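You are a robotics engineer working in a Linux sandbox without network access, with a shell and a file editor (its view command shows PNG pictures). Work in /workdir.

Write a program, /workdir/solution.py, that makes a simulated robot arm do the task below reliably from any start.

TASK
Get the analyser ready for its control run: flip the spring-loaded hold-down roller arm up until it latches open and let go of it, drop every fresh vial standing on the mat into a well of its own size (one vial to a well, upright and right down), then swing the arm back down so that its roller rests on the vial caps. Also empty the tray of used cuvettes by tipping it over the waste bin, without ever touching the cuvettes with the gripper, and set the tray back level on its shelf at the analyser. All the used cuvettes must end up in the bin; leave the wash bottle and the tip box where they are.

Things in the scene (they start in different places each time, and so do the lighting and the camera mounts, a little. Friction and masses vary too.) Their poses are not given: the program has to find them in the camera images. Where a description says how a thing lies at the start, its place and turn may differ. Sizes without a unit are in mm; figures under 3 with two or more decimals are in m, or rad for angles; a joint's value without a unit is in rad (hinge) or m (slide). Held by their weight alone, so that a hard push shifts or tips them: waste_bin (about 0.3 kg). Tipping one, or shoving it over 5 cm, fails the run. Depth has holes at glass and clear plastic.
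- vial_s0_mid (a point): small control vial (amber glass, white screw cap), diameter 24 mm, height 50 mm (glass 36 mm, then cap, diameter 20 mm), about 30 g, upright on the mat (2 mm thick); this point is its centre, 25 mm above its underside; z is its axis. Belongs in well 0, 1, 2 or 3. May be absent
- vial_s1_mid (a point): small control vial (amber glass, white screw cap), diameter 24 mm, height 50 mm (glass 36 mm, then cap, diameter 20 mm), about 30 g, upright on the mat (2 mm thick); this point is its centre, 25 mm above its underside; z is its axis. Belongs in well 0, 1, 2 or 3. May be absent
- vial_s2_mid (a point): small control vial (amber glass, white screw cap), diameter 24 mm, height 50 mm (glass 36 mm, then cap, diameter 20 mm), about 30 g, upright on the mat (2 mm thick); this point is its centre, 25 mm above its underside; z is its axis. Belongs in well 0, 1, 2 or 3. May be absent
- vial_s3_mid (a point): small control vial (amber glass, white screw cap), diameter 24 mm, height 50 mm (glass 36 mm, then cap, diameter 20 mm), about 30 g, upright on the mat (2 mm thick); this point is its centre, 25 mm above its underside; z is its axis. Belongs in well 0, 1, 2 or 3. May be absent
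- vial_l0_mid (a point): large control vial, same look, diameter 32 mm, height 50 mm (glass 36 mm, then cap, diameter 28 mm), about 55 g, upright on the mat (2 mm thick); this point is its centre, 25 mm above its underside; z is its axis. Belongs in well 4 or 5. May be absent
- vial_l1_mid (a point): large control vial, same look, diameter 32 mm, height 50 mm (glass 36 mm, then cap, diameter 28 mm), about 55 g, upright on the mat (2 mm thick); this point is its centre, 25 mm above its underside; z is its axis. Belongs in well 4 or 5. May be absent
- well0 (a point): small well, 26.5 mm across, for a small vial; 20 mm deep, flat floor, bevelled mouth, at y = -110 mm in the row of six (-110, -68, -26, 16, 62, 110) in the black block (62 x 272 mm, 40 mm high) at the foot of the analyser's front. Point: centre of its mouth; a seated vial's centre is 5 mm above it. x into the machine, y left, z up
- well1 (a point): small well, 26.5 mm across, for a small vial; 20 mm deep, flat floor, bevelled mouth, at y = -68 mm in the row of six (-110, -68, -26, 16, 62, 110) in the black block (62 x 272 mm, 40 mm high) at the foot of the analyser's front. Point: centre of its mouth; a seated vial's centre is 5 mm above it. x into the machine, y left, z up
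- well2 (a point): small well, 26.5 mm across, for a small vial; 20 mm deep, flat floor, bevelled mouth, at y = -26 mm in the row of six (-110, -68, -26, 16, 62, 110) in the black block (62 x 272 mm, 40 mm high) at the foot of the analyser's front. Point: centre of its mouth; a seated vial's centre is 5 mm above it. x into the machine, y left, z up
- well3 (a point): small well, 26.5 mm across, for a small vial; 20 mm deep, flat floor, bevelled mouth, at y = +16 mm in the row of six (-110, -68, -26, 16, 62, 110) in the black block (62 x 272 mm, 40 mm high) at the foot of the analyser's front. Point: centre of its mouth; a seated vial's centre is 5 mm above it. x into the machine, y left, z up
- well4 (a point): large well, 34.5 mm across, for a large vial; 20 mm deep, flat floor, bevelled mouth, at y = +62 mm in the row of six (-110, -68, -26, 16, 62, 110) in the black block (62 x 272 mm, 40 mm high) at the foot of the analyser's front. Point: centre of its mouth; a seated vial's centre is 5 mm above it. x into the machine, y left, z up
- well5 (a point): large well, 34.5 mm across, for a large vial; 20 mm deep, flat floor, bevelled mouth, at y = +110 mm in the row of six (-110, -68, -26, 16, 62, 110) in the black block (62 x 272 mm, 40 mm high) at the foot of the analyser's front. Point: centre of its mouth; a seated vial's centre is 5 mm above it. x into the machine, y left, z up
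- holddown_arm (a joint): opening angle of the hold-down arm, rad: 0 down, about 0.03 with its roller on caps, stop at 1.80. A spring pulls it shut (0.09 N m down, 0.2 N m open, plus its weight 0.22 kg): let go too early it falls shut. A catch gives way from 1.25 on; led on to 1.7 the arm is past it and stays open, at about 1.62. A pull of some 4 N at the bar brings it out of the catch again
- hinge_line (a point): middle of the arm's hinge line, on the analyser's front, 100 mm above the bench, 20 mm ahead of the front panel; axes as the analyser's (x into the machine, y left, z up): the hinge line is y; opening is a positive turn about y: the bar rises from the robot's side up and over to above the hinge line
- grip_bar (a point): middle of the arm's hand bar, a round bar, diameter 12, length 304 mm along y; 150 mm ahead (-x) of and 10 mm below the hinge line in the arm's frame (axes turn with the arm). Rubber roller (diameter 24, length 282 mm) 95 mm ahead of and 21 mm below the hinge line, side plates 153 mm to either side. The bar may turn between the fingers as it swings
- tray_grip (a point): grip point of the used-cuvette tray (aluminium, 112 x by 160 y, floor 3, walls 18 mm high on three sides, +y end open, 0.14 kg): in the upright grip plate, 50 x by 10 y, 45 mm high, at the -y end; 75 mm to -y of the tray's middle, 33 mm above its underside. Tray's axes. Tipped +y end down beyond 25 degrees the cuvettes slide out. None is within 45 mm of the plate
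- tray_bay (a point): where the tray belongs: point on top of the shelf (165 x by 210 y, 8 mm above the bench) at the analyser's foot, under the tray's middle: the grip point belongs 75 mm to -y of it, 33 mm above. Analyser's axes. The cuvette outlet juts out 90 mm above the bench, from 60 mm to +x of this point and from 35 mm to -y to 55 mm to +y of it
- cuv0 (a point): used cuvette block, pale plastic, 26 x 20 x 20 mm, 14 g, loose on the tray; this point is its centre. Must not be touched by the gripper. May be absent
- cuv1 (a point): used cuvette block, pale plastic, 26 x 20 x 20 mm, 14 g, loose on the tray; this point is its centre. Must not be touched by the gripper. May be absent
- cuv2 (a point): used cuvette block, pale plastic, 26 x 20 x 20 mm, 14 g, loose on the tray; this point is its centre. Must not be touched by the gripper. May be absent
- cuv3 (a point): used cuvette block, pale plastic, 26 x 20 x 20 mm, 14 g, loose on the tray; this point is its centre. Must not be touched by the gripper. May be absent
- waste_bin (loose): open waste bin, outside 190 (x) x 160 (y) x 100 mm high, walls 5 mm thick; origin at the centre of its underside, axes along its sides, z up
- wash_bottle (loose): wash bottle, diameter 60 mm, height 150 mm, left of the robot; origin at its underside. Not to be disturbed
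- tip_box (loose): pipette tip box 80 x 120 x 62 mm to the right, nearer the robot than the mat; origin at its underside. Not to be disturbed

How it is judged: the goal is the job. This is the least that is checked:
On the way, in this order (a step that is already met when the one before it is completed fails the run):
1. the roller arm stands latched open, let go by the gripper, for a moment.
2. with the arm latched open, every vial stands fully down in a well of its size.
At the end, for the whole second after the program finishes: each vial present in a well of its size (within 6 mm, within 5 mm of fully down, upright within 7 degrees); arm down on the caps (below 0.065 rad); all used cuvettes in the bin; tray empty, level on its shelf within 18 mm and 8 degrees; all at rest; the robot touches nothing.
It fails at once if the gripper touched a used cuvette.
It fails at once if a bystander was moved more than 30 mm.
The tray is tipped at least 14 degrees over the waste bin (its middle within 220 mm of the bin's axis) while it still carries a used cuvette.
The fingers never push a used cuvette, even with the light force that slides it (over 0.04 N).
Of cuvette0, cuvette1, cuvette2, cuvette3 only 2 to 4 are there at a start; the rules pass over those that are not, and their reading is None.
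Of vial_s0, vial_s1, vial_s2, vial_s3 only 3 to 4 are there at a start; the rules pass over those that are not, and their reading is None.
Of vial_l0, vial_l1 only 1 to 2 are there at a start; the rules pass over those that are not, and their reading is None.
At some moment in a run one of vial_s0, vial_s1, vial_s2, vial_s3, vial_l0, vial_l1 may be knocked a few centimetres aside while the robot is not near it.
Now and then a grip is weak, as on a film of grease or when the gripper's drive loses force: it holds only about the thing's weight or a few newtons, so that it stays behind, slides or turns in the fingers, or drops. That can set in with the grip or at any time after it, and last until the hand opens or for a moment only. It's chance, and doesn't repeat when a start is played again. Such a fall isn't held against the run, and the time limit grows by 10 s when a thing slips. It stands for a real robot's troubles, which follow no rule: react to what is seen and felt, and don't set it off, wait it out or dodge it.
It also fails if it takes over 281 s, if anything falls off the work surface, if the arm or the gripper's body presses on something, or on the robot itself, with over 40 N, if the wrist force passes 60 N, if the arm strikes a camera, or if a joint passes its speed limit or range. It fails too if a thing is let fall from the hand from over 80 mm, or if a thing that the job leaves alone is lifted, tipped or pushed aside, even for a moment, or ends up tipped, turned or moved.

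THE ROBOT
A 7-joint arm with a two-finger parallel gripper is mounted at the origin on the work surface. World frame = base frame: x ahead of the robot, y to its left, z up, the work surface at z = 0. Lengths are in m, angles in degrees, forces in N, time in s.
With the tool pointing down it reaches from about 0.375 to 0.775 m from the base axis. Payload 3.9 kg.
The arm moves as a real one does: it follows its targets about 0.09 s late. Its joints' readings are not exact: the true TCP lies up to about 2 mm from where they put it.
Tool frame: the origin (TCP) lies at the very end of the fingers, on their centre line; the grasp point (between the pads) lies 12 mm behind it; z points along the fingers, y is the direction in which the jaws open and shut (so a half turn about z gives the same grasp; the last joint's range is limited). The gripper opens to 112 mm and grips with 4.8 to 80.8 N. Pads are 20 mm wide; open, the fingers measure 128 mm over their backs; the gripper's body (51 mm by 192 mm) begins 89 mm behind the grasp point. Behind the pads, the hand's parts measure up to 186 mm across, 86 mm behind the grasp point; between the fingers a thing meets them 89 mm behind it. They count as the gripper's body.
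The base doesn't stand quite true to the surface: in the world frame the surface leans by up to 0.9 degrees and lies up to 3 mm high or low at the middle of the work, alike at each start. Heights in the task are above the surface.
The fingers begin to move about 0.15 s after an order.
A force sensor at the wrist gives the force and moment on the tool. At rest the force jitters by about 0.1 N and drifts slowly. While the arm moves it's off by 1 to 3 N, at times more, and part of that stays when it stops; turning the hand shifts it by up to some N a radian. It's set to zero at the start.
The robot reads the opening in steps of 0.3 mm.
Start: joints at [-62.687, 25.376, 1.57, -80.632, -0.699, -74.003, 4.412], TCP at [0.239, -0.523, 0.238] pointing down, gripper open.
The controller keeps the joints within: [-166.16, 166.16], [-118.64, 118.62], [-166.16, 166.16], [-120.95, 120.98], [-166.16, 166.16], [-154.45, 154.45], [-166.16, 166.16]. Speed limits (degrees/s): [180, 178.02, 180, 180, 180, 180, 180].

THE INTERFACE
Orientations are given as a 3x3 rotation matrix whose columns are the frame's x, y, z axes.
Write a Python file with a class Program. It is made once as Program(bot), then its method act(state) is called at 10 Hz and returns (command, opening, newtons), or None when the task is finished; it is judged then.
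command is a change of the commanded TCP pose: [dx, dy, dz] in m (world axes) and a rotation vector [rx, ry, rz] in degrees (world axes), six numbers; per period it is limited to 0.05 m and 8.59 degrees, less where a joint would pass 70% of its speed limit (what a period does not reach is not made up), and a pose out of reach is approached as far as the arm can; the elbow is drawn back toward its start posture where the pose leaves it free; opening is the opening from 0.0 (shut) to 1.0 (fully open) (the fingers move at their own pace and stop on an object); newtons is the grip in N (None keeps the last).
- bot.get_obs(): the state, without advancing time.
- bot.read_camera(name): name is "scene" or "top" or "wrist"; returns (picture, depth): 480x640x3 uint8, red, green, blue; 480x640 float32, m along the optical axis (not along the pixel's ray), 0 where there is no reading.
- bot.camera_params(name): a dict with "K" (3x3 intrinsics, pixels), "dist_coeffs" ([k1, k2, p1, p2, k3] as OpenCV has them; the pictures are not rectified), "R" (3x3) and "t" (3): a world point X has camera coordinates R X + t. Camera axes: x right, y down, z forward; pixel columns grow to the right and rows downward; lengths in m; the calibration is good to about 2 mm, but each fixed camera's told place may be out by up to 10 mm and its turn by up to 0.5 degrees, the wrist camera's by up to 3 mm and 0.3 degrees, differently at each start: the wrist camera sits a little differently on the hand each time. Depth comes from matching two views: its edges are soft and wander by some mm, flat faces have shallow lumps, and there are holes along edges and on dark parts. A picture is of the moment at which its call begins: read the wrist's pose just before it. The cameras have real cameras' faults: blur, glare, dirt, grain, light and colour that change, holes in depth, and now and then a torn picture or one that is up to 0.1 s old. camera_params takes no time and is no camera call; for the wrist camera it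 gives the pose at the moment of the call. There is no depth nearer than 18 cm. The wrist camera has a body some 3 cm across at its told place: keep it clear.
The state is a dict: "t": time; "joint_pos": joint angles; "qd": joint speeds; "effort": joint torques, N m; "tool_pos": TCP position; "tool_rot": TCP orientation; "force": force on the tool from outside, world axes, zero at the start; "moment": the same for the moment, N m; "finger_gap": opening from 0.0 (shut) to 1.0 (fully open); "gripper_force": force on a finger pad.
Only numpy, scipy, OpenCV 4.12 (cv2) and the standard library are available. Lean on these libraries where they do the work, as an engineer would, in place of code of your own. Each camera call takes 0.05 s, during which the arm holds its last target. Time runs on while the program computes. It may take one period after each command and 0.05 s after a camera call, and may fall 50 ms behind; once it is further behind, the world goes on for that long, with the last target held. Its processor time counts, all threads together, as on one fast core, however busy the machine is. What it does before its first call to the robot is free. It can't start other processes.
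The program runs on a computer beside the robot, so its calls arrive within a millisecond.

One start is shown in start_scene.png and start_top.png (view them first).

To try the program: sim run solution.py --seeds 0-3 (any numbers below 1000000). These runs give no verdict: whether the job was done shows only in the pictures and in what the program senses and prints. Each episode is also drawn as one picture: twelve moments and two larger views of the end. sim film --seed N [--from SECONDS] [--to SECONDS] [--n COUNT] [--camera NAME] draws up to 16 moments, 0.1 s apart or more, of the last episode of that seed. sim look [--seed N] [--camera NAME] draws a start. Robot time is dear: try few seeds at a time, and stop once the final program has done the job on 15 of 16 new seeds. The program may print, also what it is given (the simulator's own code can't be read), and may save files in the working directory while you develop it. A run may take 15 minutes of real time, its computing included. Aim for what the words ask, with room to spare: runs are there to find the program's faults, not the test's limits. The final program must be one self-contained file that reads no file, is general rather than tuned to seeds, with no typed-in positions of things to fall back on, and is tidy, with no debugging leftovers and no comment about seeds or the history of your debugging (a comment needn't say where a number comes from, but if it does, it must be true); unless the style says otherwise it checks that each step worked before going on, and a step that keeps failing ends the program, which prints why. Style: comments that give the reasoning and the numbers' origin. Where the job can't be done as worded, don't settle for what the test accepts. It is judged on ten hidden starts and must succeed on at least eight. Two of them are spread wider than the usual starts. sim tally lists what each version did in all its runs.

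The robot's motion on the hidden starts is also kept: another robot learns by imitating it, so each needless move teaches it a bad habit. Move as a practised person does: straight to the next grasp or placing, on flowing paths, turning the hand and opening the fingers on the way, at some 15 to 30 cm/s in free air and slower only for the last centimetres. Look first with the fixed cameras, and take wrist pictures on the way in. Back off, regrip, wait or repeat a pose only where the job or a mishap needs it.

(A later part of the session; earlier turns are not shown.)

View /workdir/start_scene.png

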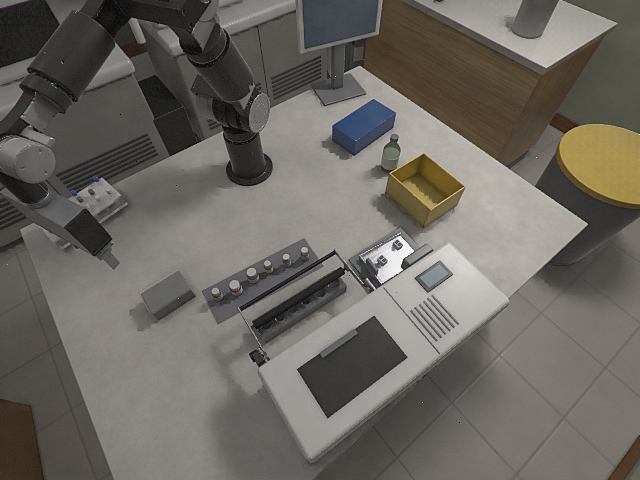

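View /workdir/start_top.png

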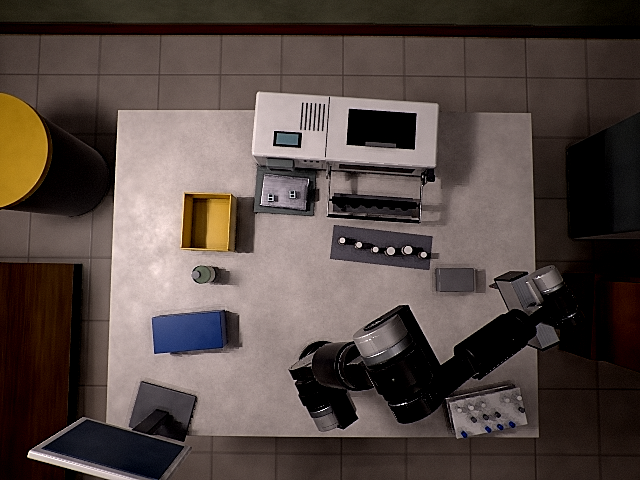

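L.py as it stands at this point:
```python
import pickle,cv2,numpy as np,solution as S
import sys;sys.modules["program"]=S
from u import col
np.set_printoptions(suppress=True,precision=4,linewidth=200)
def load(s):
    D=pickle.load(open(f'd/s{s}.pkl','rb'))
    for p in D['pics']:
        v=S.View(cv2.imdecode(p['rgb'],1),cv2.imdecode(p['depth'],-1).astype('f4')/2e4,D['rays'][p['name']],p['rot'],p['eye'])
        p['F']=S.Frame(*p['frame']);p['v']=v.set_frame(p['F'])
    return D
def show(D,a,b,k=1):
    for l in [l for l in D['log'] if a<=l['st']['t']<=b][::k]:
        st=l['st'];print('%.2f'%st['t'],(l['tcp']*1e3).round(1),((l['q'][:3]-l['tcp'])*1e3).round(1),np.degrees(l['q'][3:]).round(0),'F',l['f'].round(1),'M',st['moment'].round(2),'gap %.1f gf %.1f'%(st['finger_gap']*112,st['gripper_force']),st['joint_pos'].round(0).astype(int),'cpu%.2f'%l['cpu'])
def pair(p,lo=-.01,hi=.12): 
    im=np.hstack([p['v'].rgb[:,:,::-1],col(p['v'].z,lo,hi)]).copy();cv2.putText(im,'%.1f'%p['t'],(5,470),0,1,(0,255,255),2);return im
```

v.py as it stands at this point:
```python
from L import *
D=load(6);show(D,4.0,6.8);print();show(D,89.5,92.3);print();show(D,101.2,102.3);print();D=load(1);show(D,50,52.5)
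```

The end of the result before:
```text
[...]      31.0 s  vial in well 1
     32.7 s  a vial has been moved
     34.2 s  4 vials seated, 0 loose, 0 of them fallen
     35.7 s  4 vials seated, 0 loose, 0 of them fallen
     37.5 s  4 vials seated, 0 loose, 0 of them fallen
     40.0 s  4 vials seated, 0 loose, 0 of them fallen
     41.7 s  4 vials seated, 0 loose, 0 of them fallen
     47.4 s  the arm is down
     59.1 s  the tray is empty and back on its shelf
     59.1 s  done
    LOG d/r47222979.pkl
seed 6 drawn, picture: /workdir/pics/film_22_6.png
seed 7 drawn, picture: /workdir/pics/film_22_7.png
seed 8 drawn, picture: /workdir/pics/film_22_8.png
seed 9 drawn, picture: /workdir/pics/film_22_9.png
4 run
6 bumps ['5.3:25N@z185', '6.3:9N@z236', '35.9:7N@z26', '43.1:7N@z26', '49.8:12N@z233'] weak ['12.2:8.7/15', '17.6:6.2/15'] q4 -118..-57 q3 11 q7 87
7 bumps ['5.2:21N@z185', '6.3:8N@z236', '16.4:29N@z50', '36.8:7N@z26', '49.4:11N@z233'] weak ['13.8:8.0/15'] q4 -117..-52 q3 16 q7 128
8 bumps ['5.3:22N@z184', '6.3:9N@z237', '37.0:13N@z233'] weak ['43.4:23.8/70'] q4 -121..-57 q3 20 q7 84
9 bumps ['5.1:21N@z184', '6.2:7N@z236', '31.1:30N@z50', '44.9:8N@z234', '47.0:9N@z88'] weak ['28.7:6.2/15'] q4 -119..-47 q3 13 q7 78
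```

```bash
cd /workdir; cat > v.py <<'E'
from L import *
D=load(7);show(D,4.6,6.5);print();show(D,13.5,16.8,1);print();D=load(8);show(D,43.0,48,2)
P=[p for p in D['pics'] if p['name']=='wrist' and 21<p['t']<22]
D=load(9);Q=[p for p in D['pics'] if p['name']=='wrist' and 32<p['t']<35]
print([ (p['t'],p['name']) for p in D['pics'][:6]])
for p in D['pics'][3:5]:
    v=p['v'];f=S.find_analyser(v);print([x.centre for x in S.find_caps_from_afar(v.set_frame(f))])
cv2.imwrite('a.png',np.vstack([pair(P[-1]),pair(Q[2]),pair(Q[-1]),np.hstack([D['pics'][3]['v'].rgb,D['pics'][4]['v'].rgb])[:,:,::-1]]))
E
python3 v.py | cut -c1-235
```

View /workdir/a.png

```text
4.61 [-150.3   -0.1   95.5] [ 4.2  0.1 23.5] [-90.   0.  -0.] F [ 3.1 -0.8 -4. ] M [-0.15 -0.6  -0.03] gap 11.6 gf 12.0 [ -13   28    1 -100    0  -51   80] cpu0.00
4.71 [-148.6   -0.   108.4] [ 6.7  0.  25.1] [-90.   0.  -0.] F [ 3.5 -1.4 -3.3] M [-0.06 -0.5  -0.05] gap 11.6 gf 12.0 [-13  28   1 -99   0 -53  80] cpu0.00
4.81 [-145.5    0.   122.3] [ 9.7 -0.  26.5] [-90.   0.  -0.] F [ 3.9  1.5 -3.9] M [ 0.3  -0.75 -0.03] gap 11.6 gf 12.0 [-13  27   1 -98   0 -55  80] cpu0.00
4.91 [-140.4    0.1  137.1] [13.2 -0.1 26.9] [-90.   0.  -0.] F [ 6.5  4.4 -6.6] M [ 1.15 -1.31  0.  ] gap 11.6 gf 12.0 [-13  26   1 -96   0 -57  80] cpu0.00
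5.01 [-133.1    0.2  152.4] [16.7 -0.2 26.2] [-90.   0.  -0.] F [ 8.8  6.3 -7.9] M [ 1.35 -1.81  0.03] gap 11.6 gf 12.0 [-13  26   1 -94   0 -60  80] cpu0.00
5.11 [-123.1    0.5  167.8] [19.6 -0.5 23.9] [-90.   0.  -0.] F [ 12.   -1.1 -12.9] M [-0.23 -2.28 -0.04] gap 11.6 gf 12.0 [-13  26   1 -91   0 -62  81] cpu0.00
5.21 [-109.1    0.6  185.1] [19.7 -0.6 18.1] [-90.   0.  -0.] F [ 17.9  -3.9 -20.1] M [-0.69 -3.45 -0.05] gap 11.6 gf 12.1 [-13  26   1 -89   0 -64  81] cpu0.00
5.31 [-96.2   1.1 198.9] [21.9 -1.1 13.6] [-90.   0.  -0.] F [ 14.8  -5.9 -21. ] M [-1.   -2.72 -0.09] gap 11.6 gf 11.4 [-13  27   2 -85   0 -67  81] cpu0.00
5.41 [-83.6   1.5 209.5] [24.6 -1.5 10.1] [-90.   0.  -0.] F [ 11.7  -6.5 -20.9] M [-1.27 -2.15 -0.06] gap 11.6 gf 11.8 [-13  28   2 -82   0 -69  82] cpu0.00
5.51 [-70.2   1.6 218. ] [26.1 -1.6  6.5] [-90.   0.  -0.] F [  6.6  -5.6 -17.1] M [-1.16 -1.28 -0.04] gap 11.6 gf 12.0 [-13  29   3 -78  -1 -72  82] cpu0.00
5.61 [-56.7   1.7 224.8] [26.4 -1.7  2.8] [-90.   0.  -0.] F [  2.8  -5.2 -13.8] M [-0.94 -0.39 -0.02] gap 11.6 gf 12.0 [-13  30   4 -75  -1 -74  83] cpu0.00
5.71 [-44.3   1.8 229.6] [26.1 -1.8  0.2] [-90.   0.  -0.] F [-3.3 -4.  -6.8] M [-0.6   0.89 -0.01] gap 11.6 gf 12.0 [-13  32   4 -72  -2 -76  83] cpu0.00
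5.81 [-30.7   1.8 233.5] [23.  -1.8 -2.6] [-90.   0.  -0.] F [-2.9 -3.6 -2.4] M [-0.47  0.76 -0.01] gap 11.6 gf 12.0 [-13  33   5 -69  -2 -78  84] cpu0.00
5.91 [-18.1   1.9 236.1] [18.8 -1.9 -4.7] [-90.   0.  -0.] F [-1.7 -3.5 -1.4] M [-0.55  0.52 -0.01] gap 11.6 gf 12.0 [-13  35   5 -66  -2 -79  84] cpu0.00
6.01 [ -7.6   1.9 237.3] [14.4 -1.9 -6. ] [-90.   0.  -0.] F [-0.2 -3.6 -0.2] M [-0.59  0.32 -0.03] gap 11.6 gf 12.0 [-13  36   6 -64  -3 -80  84] cpu0.00
6.11 [  0.3   1.8 237.8] [10.2 -1.8 -6.6] [-90.   0.  -0.] F [-2.1 -3.1  2.2] M [-0.4   0.67 -0.02] gap 11.6 gf 12.0 [-13  37   6 -62  -3 -81  84] cpu0.00
6.21 [  7.1   1.8 237.3] [ 4.8 -1.8 -5.7] [-90.   0.  -0.] F [-1.3 -1.   8.4] M [-0.12  0.44 -0.04] gap 11.6 gf 12.0 [-13  38   6 -60  -3 -82  85] cpu0.00
6.31 [ 11.2   1.8 236.8] [ 0.6 -1.8 -5.2] [-90.   0.  -0.] F [-1.  -1.2  9. ] M [-0.08  0.35 -0.03] gap 11.6 gf 12.0 [-13  38   7 -60  -4 -82  85] cpu0.00
6.41 [ 11.9   1.8 236.8] [-0.1 -1.8 -5.2] [-90.   0.  -0.] F [-1.5 -1.1  7.5] M [-0.03  0.44 -0.04] gap 11.6 gf 12.0 [-13  38   7 -59  -4 -82  85] cpu0.00

13.56 [-237.9   -4.5   41.6] [ 2.6 -0.6 40.7] [105.   0.  10.] F [-4.1 -3.  -2.3] M [-0.29  0.03  0.08] gap 31.4 gf 15.0 [ -27   28    7 -111    7  -48 -128] cpu0.00
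13.66 [-237.3   -4.7   60.8] [ 4.6  0.8 39.6] [103.   0.  10.] F [-4.6 -3.1 -2.2] M [-0.28  0.02  0.09] gap 31.4 gf 15.0 [ -27   27    7 -110    7  -50 -128] cpu0.00
13.76 [-235.6   -4.8   83.5] [ 9.2  3.8 24.3] [98. -0. 10.] F [-3.5 -3.5 -0.4] M [-0.26  0.03  0.07] gap 31.4 gf 8.0 [ -26   25    7 -108    8  -53 -127] cpu0.00
13.86 [-231.1   -3.7  100.2] [14.   7.1  7.8] [91.  0. 10.] F [-4.3 -2.6 -0.5] M [-0.3   0.05  0.09] gap 31.1 gf 15.2 [ -26   23    6 -107    8  -55 -124] cpu0.00
13.96 [-224.7   -0.4  106.7] [17.5  8.4  1.3] [84.  0. 10.] F [-4.3 -2.3 -0.7] M [-0.29  0.03  0.08] gap 31.1 gf 15.0 [ -25   23    5 -107    9  -55 -120] cpu0.00
14.06 [-216.9    4.5  108.8] [19.7  8.2 -0.8] [77.  0. 10.] F [-4.9 -2.1 -0.8] M [-0.26  0.12  0.08] gap 31.1 gf 15.0 [ -23   23    4 -106   11  -55 -113] cpu0.00
14.16 [-206.4    9.   110.3] [19.2  8.4 -2.3] [69.  0. 10.] F [-5.3 -1.4 -0.2] M [-0.27  0.14  0.09] gap 31.1 gf 15.0 [ -21   23    2 -106   12  -54 -106] cpu0.00
14.26 [-196.4   13.7  110.4] [19.2  8.3 -2.4] [62.  0. 10.] F [-5.4 -1.9 -0.2] M [-0.24  0.16  0.07] gap 31.1 gf 15.0 [ -19   23    1 -106   13  -53  -99] cpu0.00
14.36 [-186.5   18.3  110.4] [19.2  8.3 -2.4] [54.  0. 10.] F [-4.4 -1.8 -1.4] M [-0.22  0.18  0.07] gap 31.1 gf 15.0 [ -17   23   -1 -105   14  -51  -92] cpu0.00
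14.46 [-176.6   22.9  110.4] [19.2  8.3 -2.4] [47.  0. 10.] F [-4.5 -1.2 -1.2] M [-0.2   0.19  0.07] gap 31.1 gf 15.0 [ -15   24   -2 -105   14  -50  -84] cpu0.00
14.56 [-166.7   27.6  110.4] [19.3  8.4 -2.4] [40.  0. 10.] F [-4.   0.2 -1.8] M [-0.2   0.23  0.07] gap 31.1 gf 15.0 [ -13   24   -4 -104   15  -49  -76] cpu0.00
14.66 [-156.7   32.2  110.5] [19.3  8.4 -2.5] [32.  0. 10.] F [-4.7  0.5 -1.2] M [-0.16  0.26  0.06] gap 31.1 gf 15.0 [ -11   25   -5 -104   15  -47  -68] cpu0.00
14.76 [-146.8   36.9  110.5] [19.3  8.4 -2.5] [25.  0. 10.] F [-3.6  0.6 -0.4] M [-0.14  0.25  0.08] gap 31.1 gf 15.0 [  -8   25   -7 -103   15  -46  -60] cpu0.00
14.86 [-136.8   41.6  110.5] [19.3  8.3 -2.5] [17.  0. 10.] F [-2.8  0.9  0.3] M [-0.09  0.27  0.05] gap 31.1 gf 15.0 [  -5   26   -9 -103   15  -45  -51] cpu0.00
14.96 [-126.8   46.9  110.5] [19.2  7.7 -2.5] [10.  0. 10.] F [-3.1 -0.2 -0.2] M [-0.09  0.27  0.04] gap 31.1 gf 15.0 [  -2   27  -11 -102   15  -45  -43] cpu0.00
15.06 [-116.7   52.4  110.5] [17.4  6.  -3.7] [ 4. -0. 10.] F [-2.6  1.  -0.2] M [-0.01  0.28  0.06] gap 31.1 gf 15.0 [   1   28  -13 -101   15  -44  -34] cpu0.00
15.16 [-107.2   57.   110.1] [ 12.8   3.7 -11.2] [ 0.  0. 10.] F [-2.3  1.7 -0.5] M [0.   0.25 0.04] gap 31.1 gf 15.0 [   3   29  -15 -100   15  -44  -25] cpu0.00
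15.26 [-99.2  60.8 107.4] [  5.2   0.1 -20.9] [-0.  0. 10.] F [-1.7  1.4  0.1] M [0.03 0.2  0.03] gap 31.1 gf 15.0 [  5  30 -16 -99  15 -43 -19] cpu0.00
15.36 [-94.4  62.6  99.3] [  0.4  -1.7 -20.3] [-0.  0. 10.] F [-2.2  3.5 -0.8] M [0.28 0.29 0.07] gap 31.1 gf 15.0 [  6  31 -16 -99  15 -42 -16] cpu0.00
15.46 [-91.5  61.5  89.6] [ -2.5  -0.6 -14.1] [-0.  0. 10.] F [-1.9  2.  -0.9] M [0.04 0.22 0.05] gap 31.1 gf 15.0 [  6  32 -16 -99  15 -41 -15] cpu0.00
15.56 [-92.8  62.6  80.8] [-1.1 -1.7 -8.8] [-0.  0. 10.] F [-3.   1.3 -1.2] M [0.06 0.28 0.04] gap 31.1 gf 15.0 [   6   32  -15 -100   15  -40  -15] cpu0.00
15.66 [-93.1  62.   76.4] [-0.8 -1.1 -7.9] [-0.  0. 10.] F [-2.8  0.5 -0.6] M [0.01 0.27 0.04] gap 31.1 gf 15.0 [   5   33  -15 -100   14  -39  -15] cpu0.00
15.76 [-93.2  61.1  72.9] [-0.8 -0.2 -7.9] [-0.  0. 10.] F [-2.6  0.9 -0.8] M [0.02 0.27 0.04] gap 31.1 gf 15.0 [   5   33  -14 -100   14  -39  -15] cpu0.00
15.86 [-93.4  60.7  69. ] [-0.5  0.2 -7.5] [-0.  0. 10.] F [-2.6  1.7 -0.4] M [0.03 0.29 0.06] gap 31.1 gf 15.0 [   4   33  -14 -100   14  -38  -14] cpu0.00
15.96 [-93.6  60.6  65.2] [-0.3  0.3 -7.2] [-0.  0. 10.] F [-2.6  0.7 -0.3] M [0.03 0.26 0.04] gap 31.1 gf 15.0 [   4   33  -13 -101   14  -38  -14] cpu0.00
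16.06 [-93.7  60.5  61.4] [-0.2  0.4 -6.9] [-0.  0. 10.] F [-2.8  0.4 -0.4] M [-0.    0.27  0.04] gap 31.1 gf 15.0 [   4   33  -13 -101   13  -37  -14] cpu0.00
16.16 [-93.8  60.5  57.8] [-0.2  0.4 -8.3] [-0.  0. 10.] F [-3.   1.4 -0.3] M [0.03 0.28 0.02] gap 31.1 gf 15.0 [   3   34  -12 -101   13  -37  -14] cpu0.00
16.26 [-93.7  60.5  54. ] [-0.2  0.4 -8. ] [-0.  0. 10.] F [-2.3  1.5 -0.7] M [0.03 0.26 0.04] gap 31.1 gf 15.0 [   3   34  -12 -101   13  -36  -14] cpu0.00
16.36 [-93.4  60.4  50.3] [-0.6  0.5 -4.3] [-0.  0. 10.] F [-10.1   4.7  28.2] M [0.89 0.76 0.21] gap 31.1 gf 15.0 [   3   34  -11 -102   13  -35  -14] cpu0.00
16.46 [-92.4  60.2  49.3] [-1.6  0.7 -3.3] [-0.  0. 10.] F [-9.2  3.6 27.5] M [0.7  0.59 0.16] gap 31.1 gf 15.0 [   2   34  -11 -102   13  -35  -13] cpu0.00
16.56 [-92.5  60.3  48. ] [-1.4  0.6 -2. ] [-0.  0. 10.] F [-1.9  0.9  1.1] M [0.01 0.18 0.03] gap 34.1 gf 0.0 [   2   34  -11 -102   12  -35  -13] cpu0.00
16.66 [-93.9  60.6  46.4] [-0.6  0.3  2.9] [-0.  0. 10.] F [-2.4  1.   0.3] M [0.03 0.25 0.03] gap 39.4 gf 0.0 [   2   34  -10 -102   12  -35  -13] cpu0.03
16.76 [-94.3  60.4  45.9] [-2.1  0.5 13.5] [-0.  0. 10.] F [-2.4  1.2 -0.5] M [0.02 0.24 0.04] gap 40.0 gf 0.0 [   2   34  -10 -102   12  -35  -13] cpu0.00

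43.06 [-71.5 230.7  20. ] [1.4 1.  0.1] [-1.  0. 10.] F [ 5.6 -0.   0.2] M [-0.    0.19 -0.05] gap 14.6 gf 0.0 [  18   34    2 -106   -8  -30   25] cpu0.00
43.26 [-70.  231.4  21.5] [-1.1  0.3 11.7] [-1.  0. 10.] F [ 5.1 -0.3 -1.4] M [-0.13  0.34 -0.05] gap 9.6 gf 70.0 [  18   34    2 -106   -7  -30   24] cpu0.00
43.46 [-71.8 231.5  28.9] [-2.2  1.5 -3. ] [-0.  0. 10.] F [ 5.6 -0.4 -1.6] M [-0.08  0.26 -0.02] gap 9.9 gf 23.4 [  18   33    2 -105   -7  -31   23] cpu0.00
43.66 [-71.5 233.8  29.3] [-2.5 -0.8 -8.8] [-0.  0. 10.] F [ 5.1  0.3 -1. ] M [-0.12  0.26 -0.05] gap 9.9 gf 23.4 [  18   33    1 -106   -7  -31   22] cpu0.00
43.86 [-72.1 233.4  23.8] [-1.9 -0.4 -3.3] [-0.  0. 10.] F [5.8 1.  3. ] M [ 0.11  0.11 -0.03] gap 9.9 gf 23.4 [  19   34    1 -106   -6  -30   22] cpu0.00
44.06 [-73.8 232.7  21.7] [-0.2  0.3 -1.2] [-0.  0. 10.] F [5.6 0.2 0.5] M [ 0.    0.19 -0.06] gap 23.5 gf 0.0 [  19   34    0 -106   -6  -30   22] cpu0.00
44.26 [-75.  232.4  20.9] [-0.9  0.7 11.7] [-0.  0. 10.] F [5.4 0.2 0.5] M [-0.01  0.19 -0.06] gap 27.8 gf 0.0 [  19   34    0 -106   -5  -30   21] cpu0.00
44.46 [-80.3 231.5  30.8] [-1.4  1.7 38.3] [-0.  0. 10.] F [ 4.5 -0.1 -1.5] M [ 0.    0.21 -0.05] gap 28.1 gf 0.0 [  20   33    0 -106   -5  -32   21] cpu0.00
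44.66 [-84.3 232.3  72.2] [-4.8  1.1 43.6] [-0.  0. 10.] F [6.2 1.5 0.1] M [-0.01  0.19 -0.05] gap 28.1 gf 0.0 [  20   29    0 -105   -4  -36   20] cpu0.00
44.86 [-89.9 232.9 118.2] [-3.   0.6 21.8] [-0.  0. 10.] F [4.4 0.3 1.2] M [-0.02  0.17 -0.04] gap 28.1 gf 0.0 [  20   24   -1 -104   -4  -42   20] cpu0.00
45.06 [-93.  233.1 140.6] [-0.3  0.4  2.5] [-0.  0. 10.] F [5.6 0.  1.5] M [-0.01  0.18 -0.06] gap 28.1 gf 0.0 [  21   22   -1 -103   -3  -45   20] cpu0.00
45.26 [-93.6 233.1 143.3] [ 0.2  0.4 -0.2] [-0.  0. 10.] F [ 5.2 -0.3  0.4] M [-0.01  0.19 -0.04] gap 28.1 gf 0.0 [  21   22   -1 -103   -3  -45   19] cpu0.14
45.56 [-93.3 233.2 144. ] [ 0.5  0.4 -4.3] [ 0.  0. 10.] F [ 4.9 -0.3  0.1] M [-0.02  0.19 -0.05] gap 28.1 gf 0.0 [  21   22   -1 -102   -3  -45   19] cpu0.15
45.81 [-91.  233.6 142.5] [  2.9   0.1 -29.7] [ 0.  0. 10.] F [4.2 0.7 2.1] M [-0.03  0.22 -0.04] gap 28.1 gf 0.0 [  21   23   -2 -102   -3  -45   19] cpu0.00
46.01 [-84.4 234.6 113.2] [  3.1  -0.6 -39.5] [ 0.  0. 10.] F [ 5.5 -0.2  1. ] M [-0.03  0.21 -0.06] gap 28.1 gf 0.0 [  21   25   -2 -103   -3  -41   19] cpu0.00
46.21 [-78.5 235.6  73.7] [  2.2  -1.7 -28.8] [ 0.  0. 10.] F [ 5.9 -0.1 -0.5] M [-0.03  0.2  -0.05] gap 28.1 gf 0.0 [  21   29   -2 -104   -3  -36   19] cpu0.00
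46.41 [-74.3 236.   44.7] [  1.9  -2.  -21.2] [ 0.  0. 10.] F [ 5.8 -0.1  0.4] M [-0.03  0.2  -0.04] gap 28.1 gf 0.0 [  21   32   -2 -105   -3  -33   19] cpu0.00
46.61 [-72.4 235.6  23.5] [ 0.6 -1.6 -3.5] [ 0.  0. 10.] F [6.  0.8 0.2] M [ 0.    0.21 -0.06] gap 28.1 gf 0.0 [  21   35   -2 -105   -3  -31   19] cpu0.00
46.81 [-72.1 234.2  20.2] [ 0.3 -0.2 -0.2] [ 0.  0. 10.] F [6.  0.3 0.8] M [-0.02  0.18 -0.07] gap 25.1 gf 0.0 [  21   35   -2 -105   -2  -30   19] cpu0.00
47.01 [-72.3 232.8  20.3] [0.4 1.2 3. ] [ 0.  0. 10.] F [ 5.6  0.1 -1.3] M [-0.11  0.27 -0.06] gap 9.6 gf 70.0 [  21   35   -3 -105   -2  -30   19] cpu0.05
47.21 [-74.6 230.8  21.4] [-3.1  3.1 22.1] [ 0.  0. 10.] F [ 6.  -0.1 -2.6] M [-0.12  0.27 -0.05] gap 9.6 gf 70.0 [  21   35   -3 -105   -2  -31   18] cpu0.00
47.41 [-77.3 232.5  45. ] [-20.6   1.5  18.9] [ 0.  0. 10.] F [ 7.2  1.4 -1. ] M [-0.09  0.07 -0.06] gap 9.6 gf 70.0 [  22   32   -3 -105   -2  -33   18] cpu0.00
47.61 [-98.6 233.5  69. ] [-10.4   0.5  31.5] [ 0.  0. 10.] F [ 4.7  0.3 -3.2] M [-0.15  0.36 -0.05] gap 9.6 gf 70.0 [  23   29   -4 -107   -1  -35   18] cpu0.00
47.81 [-111.6  232.8  104.5] [-2.4  3.5 29.9] [ 0.  0. 10.] F [ 5.2 -0.6 -2.2] M [-0.16  0.38 -0.05] gap 9.6 gf 70.0 [  24   24   -4 -107   -1  -39   19] cpu0.00
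[(0.0, 'wrist'), (0.05, 'wrist'), (0.1, 'wrist'), (0.15, 'top'), (0.2, 'scene'), (2.4333, 'wrist')]
[array([-0.1315, -0.0455,  0.027 ]), array([-0.2326, -0.1052,  0.027 ]), array([-0.251 , -0.2136,  0.027 ]), array([-0.249 , -0.0488,  0.027 ]), array([-0.2484,  0.0058,  0.027 ])]
[array([-0.2537,  0.0081,  0.027 ]), array([-0.254 , -0.0463,  0.027 ]), array([-0.2382, -0.1027,  0.027 ]), array([-0.2545, -0.2112,  0.027 ])]
```

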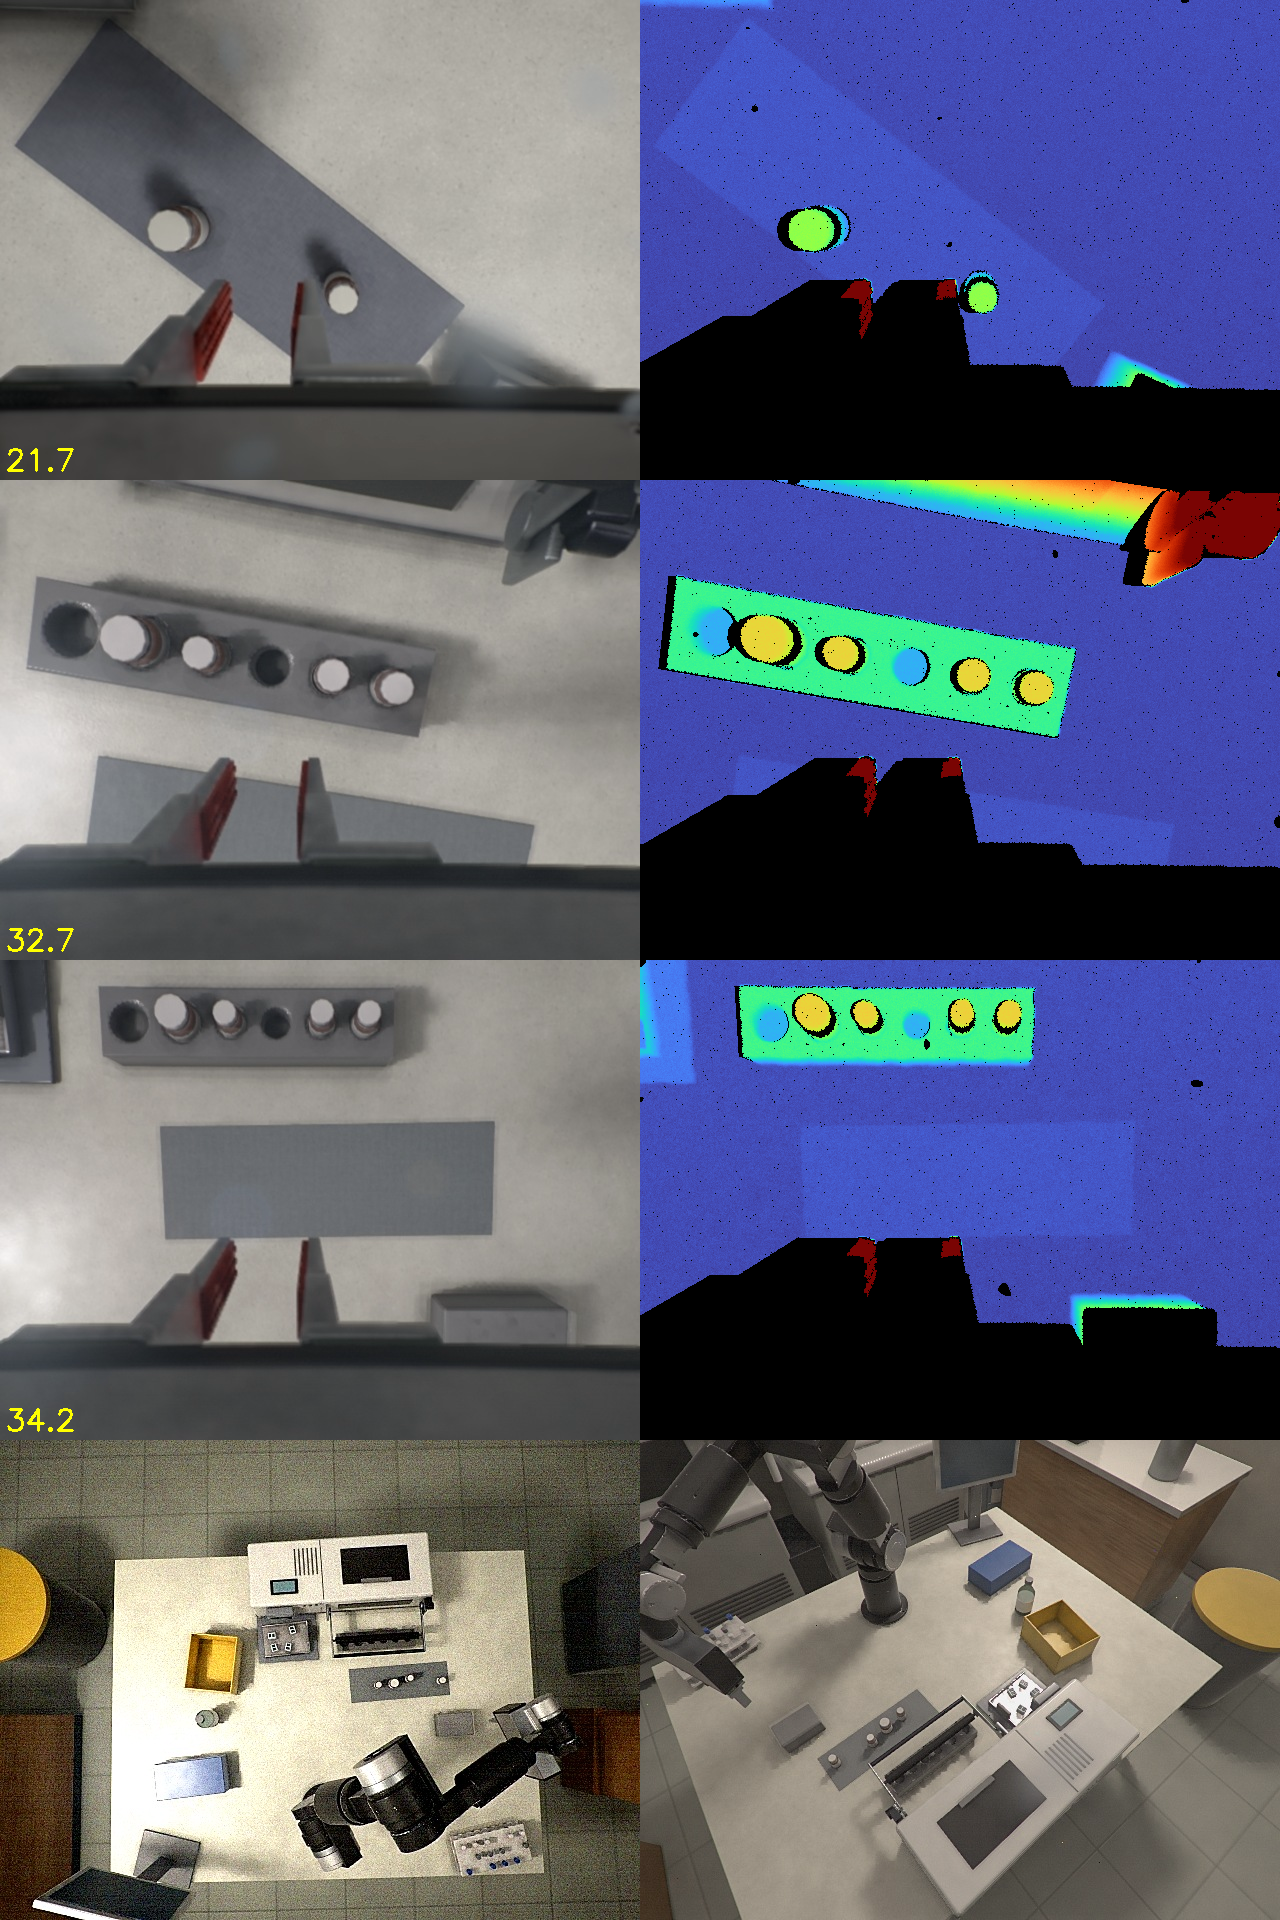

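```bash
cd /workdir; cat > v.py <<'E'
from L import *
D=load(9);print([(round(l['st']['t'],1),round(l['st']['gripper_force'],1),round(l['st']['finger_gap']*112,1),int(l['tcp'][2]*1e3)) for l in D['log'] if 28.2<l['st']['t']<31.3])
D=load(6);print([(round(l['st']['t'],1),round(l['st']['gripper_force'],1),int(l['tcp'][2]*1e3)) for l in D['log'] if 11.7<l['st']['t']<14.3 or 17<l['st']['t']<19.6])
D=load(7)
class Bot:
    def __init__(s):s.i=0
p=S.Program(None);it=iter(D['pics']);p.picture=lambda n:next(it)['v'];p.state=D['log'][0]['st'];p.survey();p.frame=D['pics'][11]['F']
print(p.loose)
v=min(p.loose,key=lambda v:abs(v.centre[1]));pts=p.obstacles(v)
for y in range(-120,121,15):
    q=S.pose(*v.centre,np.radians(y),0,S.TILT);print(y,round(p.strain(q),4),round(S.hand_clearance(q,.034,pts),4))
E
python3 v.py
```

```text
[(28.3, 0.0, 34.1, 26), (28.4, 0.0, 31.4, 26), (28.5, 15.0, 23.5, 26), (28.6, 15.0, 23.5, 26), (28.7, 6.2, 23.5, 28), (28.8, 15.0, 22.8, 38), (28.9, 15.0, 22.5, 58), (29.0, 15.0, 22.5, 80), (29.1, 15.0, 22.5, 98), (29.2, 15.0, 22.5, 106), (29.3, 15.0, 22.5, 107), (29.4, 15.0, 22.5, 107), (29.5, 15.0, 22.5, 109), (29.6, 15.0, 22.5, 111), (29.7, 15.0, 22.5, 112), (29.8, 15.0, 22.5, 112), (29.9, 15.0, 22.5, 109), (30.0, 15.0, 22.5, 100), (30.1, 15.0, 22.5, 88), (30.2, 15.0, 22.5, 80), (30.3, 15.0, 22.5, 75), (30.4, 15.0, 22.5, 72), (30.5, 15.0, 22.5, 68), (30.6, 15.0, 22.5, 65), (30.7, 15.0, 22.5, 61), (30.8, 15.0, 22.5, 57), (30.9, 15.0, 22.5, 54), (31.0, 15.1, 22.8, 51), (31.1, 15.1, 22.8, 50), (31.2, 0.0, 25.8, 49), (31.3, 0.0, 31.1, 46)]
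[(11.7, 0.0, 26), (11.8, 0.0, 26), (11.9, 15.0, 27), (12.0, 15.0, 27), (12.1, 15.0, 29), (12.2, 8.7, 41), (12.3, 7.3, 61), (12.4, 7.3, 84), (12.5, 7.3, 101), (12.6, 7.3, 109), (12.7, 7.3, 111), (12.8, 7.3, 111), (12.9, 7.3, 110), (13.0, 7.3, 110), (13.1, 7.3, 107), (13.2, 7.3, 99), (13.3, 7.3, 89), (13.4, 7.3, 81), (13.5, 7.3, 76), (13.6, 7.3, 72), (13.7, 7.3, 69), (13.8, 7.3, 65), (13.9, 7.3, 61), (14.0, 7.3, 57), (14.1, 7.3, 53), (14.2, 7.3, 49), (17.1, 0.0, 29), (17.2, 0.0, 26), (17.3, 0.0, 26), (17.4, 15.0, 26), (17.5, 15.0, 26), (17.6, 6.2, 29), (17.7, 4.6, 41), (17.8, 4.5, 61), (17.9, 4.5, 84), (18.0, 4.5, 101), (18.1, 4.5, 111), (18.2, 4.5, 112), (18.3, 4.5, 111), (18.4, 4.5, 108), (18.5, 4.5, 98), (18.6, 4.5, 88), (18.7, 4.5, 80), (18.8, 4.5, 76), (18.9, 4.5, 72), (19.0, 4.5, 69), (19.1, 4.5, 65), (19.2, 4.5, 61), (19.3, 4.5, 57), (19.4, 4.5, 53), (19.5, 4.5, 49), (19.6, 4.5, 46)]
  0.0 s  found the analyser, the bin and 6 vials
[Vial(centre=array([-0.1688, -0.2715,  0.027 ]), dia=None, axis=array([0., 0., 1.])), Vial(centre=array([-0.1757, -0.2178,  0.027 ]), dia=None, axis=array([0., 0., 1.])), Vial(centre=array([-0.1966, -0.1582,  0.027 ]), dia=None, axis=array([0., 0., 1.])), Vial(centre=array([-0.2203, -0.0553,  0.027 ]), dia=None, axis=array([0., 0., 1.])), Vial(centre=array([-0.2168, -0.1088,  0.027 ]), dia=None, axis=array([0., 0., 1.])), Vial(centre=array([-0.2306, -0.0023,  0.027 ]), dia=None, axis=array([0., 0., 1.]))]
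-120 0.0 0.0068
-105 0.0 0.0069
-90 0.0 0.0074
-75 0.0035 0.0057
-60 0.0166 0.0078
-45 0.0268 0.0136
-30 0.0332 0.0152
-15 0.0351 0.0105
0 0.0324 0.009
15 0.0253 0.009
30 0.0145 0.0062
45 0.001 0.0054
60 0.0 0.0055
75 0.0 0.0069
90 0.0 0.0074
105 0.0 0.0059
120 0.0116 0.0094
```

```bash
cd /workdir; cat > v.py <<'E'
from L import *
D=load(7);show(D,9,13.4,3)
P=[p for p in D['pics'] if p['name']=='wrist' and 9.5<p['t']<13.4]
for p in P:print(p['t'],[(u.centre[:2]*1e3).round().tolist() for u in S.find_upright(p['v'],.002)])
E
python3 v.py | cut -c1-150
```

```text
9.06 [-146.7   -2.4  177.8] [  1.7   2.4 -17.8] [-0.  0. 10.] F [-2.5  1.5  0. ] M [0.03 0.27 0.03] gap 46.0 gf 0.0 [ -21   16    9 -106    0  -49  -1
9.46 [-152.4   -2.6  157.5] [-21.8  -5.4   7.3] [14.  0. 10.] F [-2.4  0.8 -1.1] M [0.02 0.19 0.05] gap 46.0 gf 0.0 [ -21   17    8 -107    1  -46  -1
9.76 [-190.2  -11.2  164.3] [-26.3  -5.3   8. ] [35.  0. 10.] F [-3.   0.8 -0.5] M [-0.04  0.23  0.06] gap 46.0 gf 0.0 [ -27   14   10 -110    6  -49 
10.06 [-230.9  -19.6  171.6] [-14.9  -1.5  -4.4] [50.  0. 10.] F [-4.2  0.2 -0.2] M [-0.13  0.27  0.07] gap 46.0 gf 0.0 [ -32   11   11 -111    9  -54
10.36 [-244.1  -19.9  153.3] [  1.3   3.1 -18.9] [50.  0. 10.] F [-4.8 -0.5 -0.4] M [-0.15  0.23  0.06] gap 46.0 gf 0.0 [ -33   12   10 -113   10  -52
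10.81 [-242.3  -15.7  125.5] [ 2.6 -2.1  8.2] [59.  0. 10.] F [-5.  -0.2 -0.8] M [-0.18  0.23  0.06] gap 46.0 gf 0.0 [ -31   15    9 -115   10  -48  -
11.11 [-239.2  -17.6  140.5] [ 4.6 -6.2 14.4] [81.  0. 10.] F [-4.4 -0.6 -1.7] M [-0.21  0.16  0.08] gap 46.0 gf 0.0 [ -33   16   10 -111   10  -54  -
11.41 [-233.4  -23.6  161.9] [ 3.6 -5.4 11.1] [101.   0.  10.] F [-4.8 -2.1 -0.7] M [-0.26  0.12  0.08] gap 46.0 gf 0.0 [ -35   17   13 -105    7  -62
11.71 [-229.9  -27.1  164. ] [ -0.6   2.9 -20.8] [105.   0.  10.] F [-4.8 -2.8  1.5] M [-0.28  0.09  0.09] gap 46.0 gf 0.0 [ -35   19   14 -103    5  
12.11 [-230.8  -22.8  132.4] [ -0.9   3.4 -18.6] [105.   0.  10.] F [-3.8 -2.   0.7] M [-0.23  0.05  0.08] gap 46.0 gf 0.0 [ -33   21   13 -105    5  
12.46 [-232.1  -17.7   93. ] [ -1.6   6.6 -30.9] [105.   0.  10.] F [-4.4 -2.7  0.4] M [-0.24  0.05  0.08] gap 42.3 gf 0.0 [ -31   24   11 -108    5  
12.76 [-234.6   -9.8   48.4] [ -0.6   4.1 -18.2] [105.   0.  10.] F [-4.1 -2.1  0.1] M [-0.23  0.05  0.06] gap 42.0 gf 0.0 [ -29   28   10 -111    6  
13.06 [-235.8   -5.4   27.1] [ 0.5  0.2 -0.1] [105.   0.  10.] F [-4.2 -2.2  0. ] M [-0.23  0.04  0.07] gap 42.0 gf 0.0 [ -28   30    9 -111    6  -45
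13.36 [-236.9   -5.1   27.2] [ 1.6 -0.1 13.8] [105.   0.  10.] F [-4.7 -2.1 -0.8] M [-0.24  0.07  0.07] gap 31.4 gf 15.0 [ -27   30    8 -111    7  -4
10.3583 [[-236.0, -4.0], [-222.0, -110.0]]
10.5083 [[-236.0, -4.0], [-222.0, -110.0]]
10.6583 [[-236.0, -5.0], [-221.0, -110.0]]
11.8083 [[-236.0, -5.0]]
11.9583 [[-235.0, -4.0]]
12.1083 [[-235.0, -5.0]]
```

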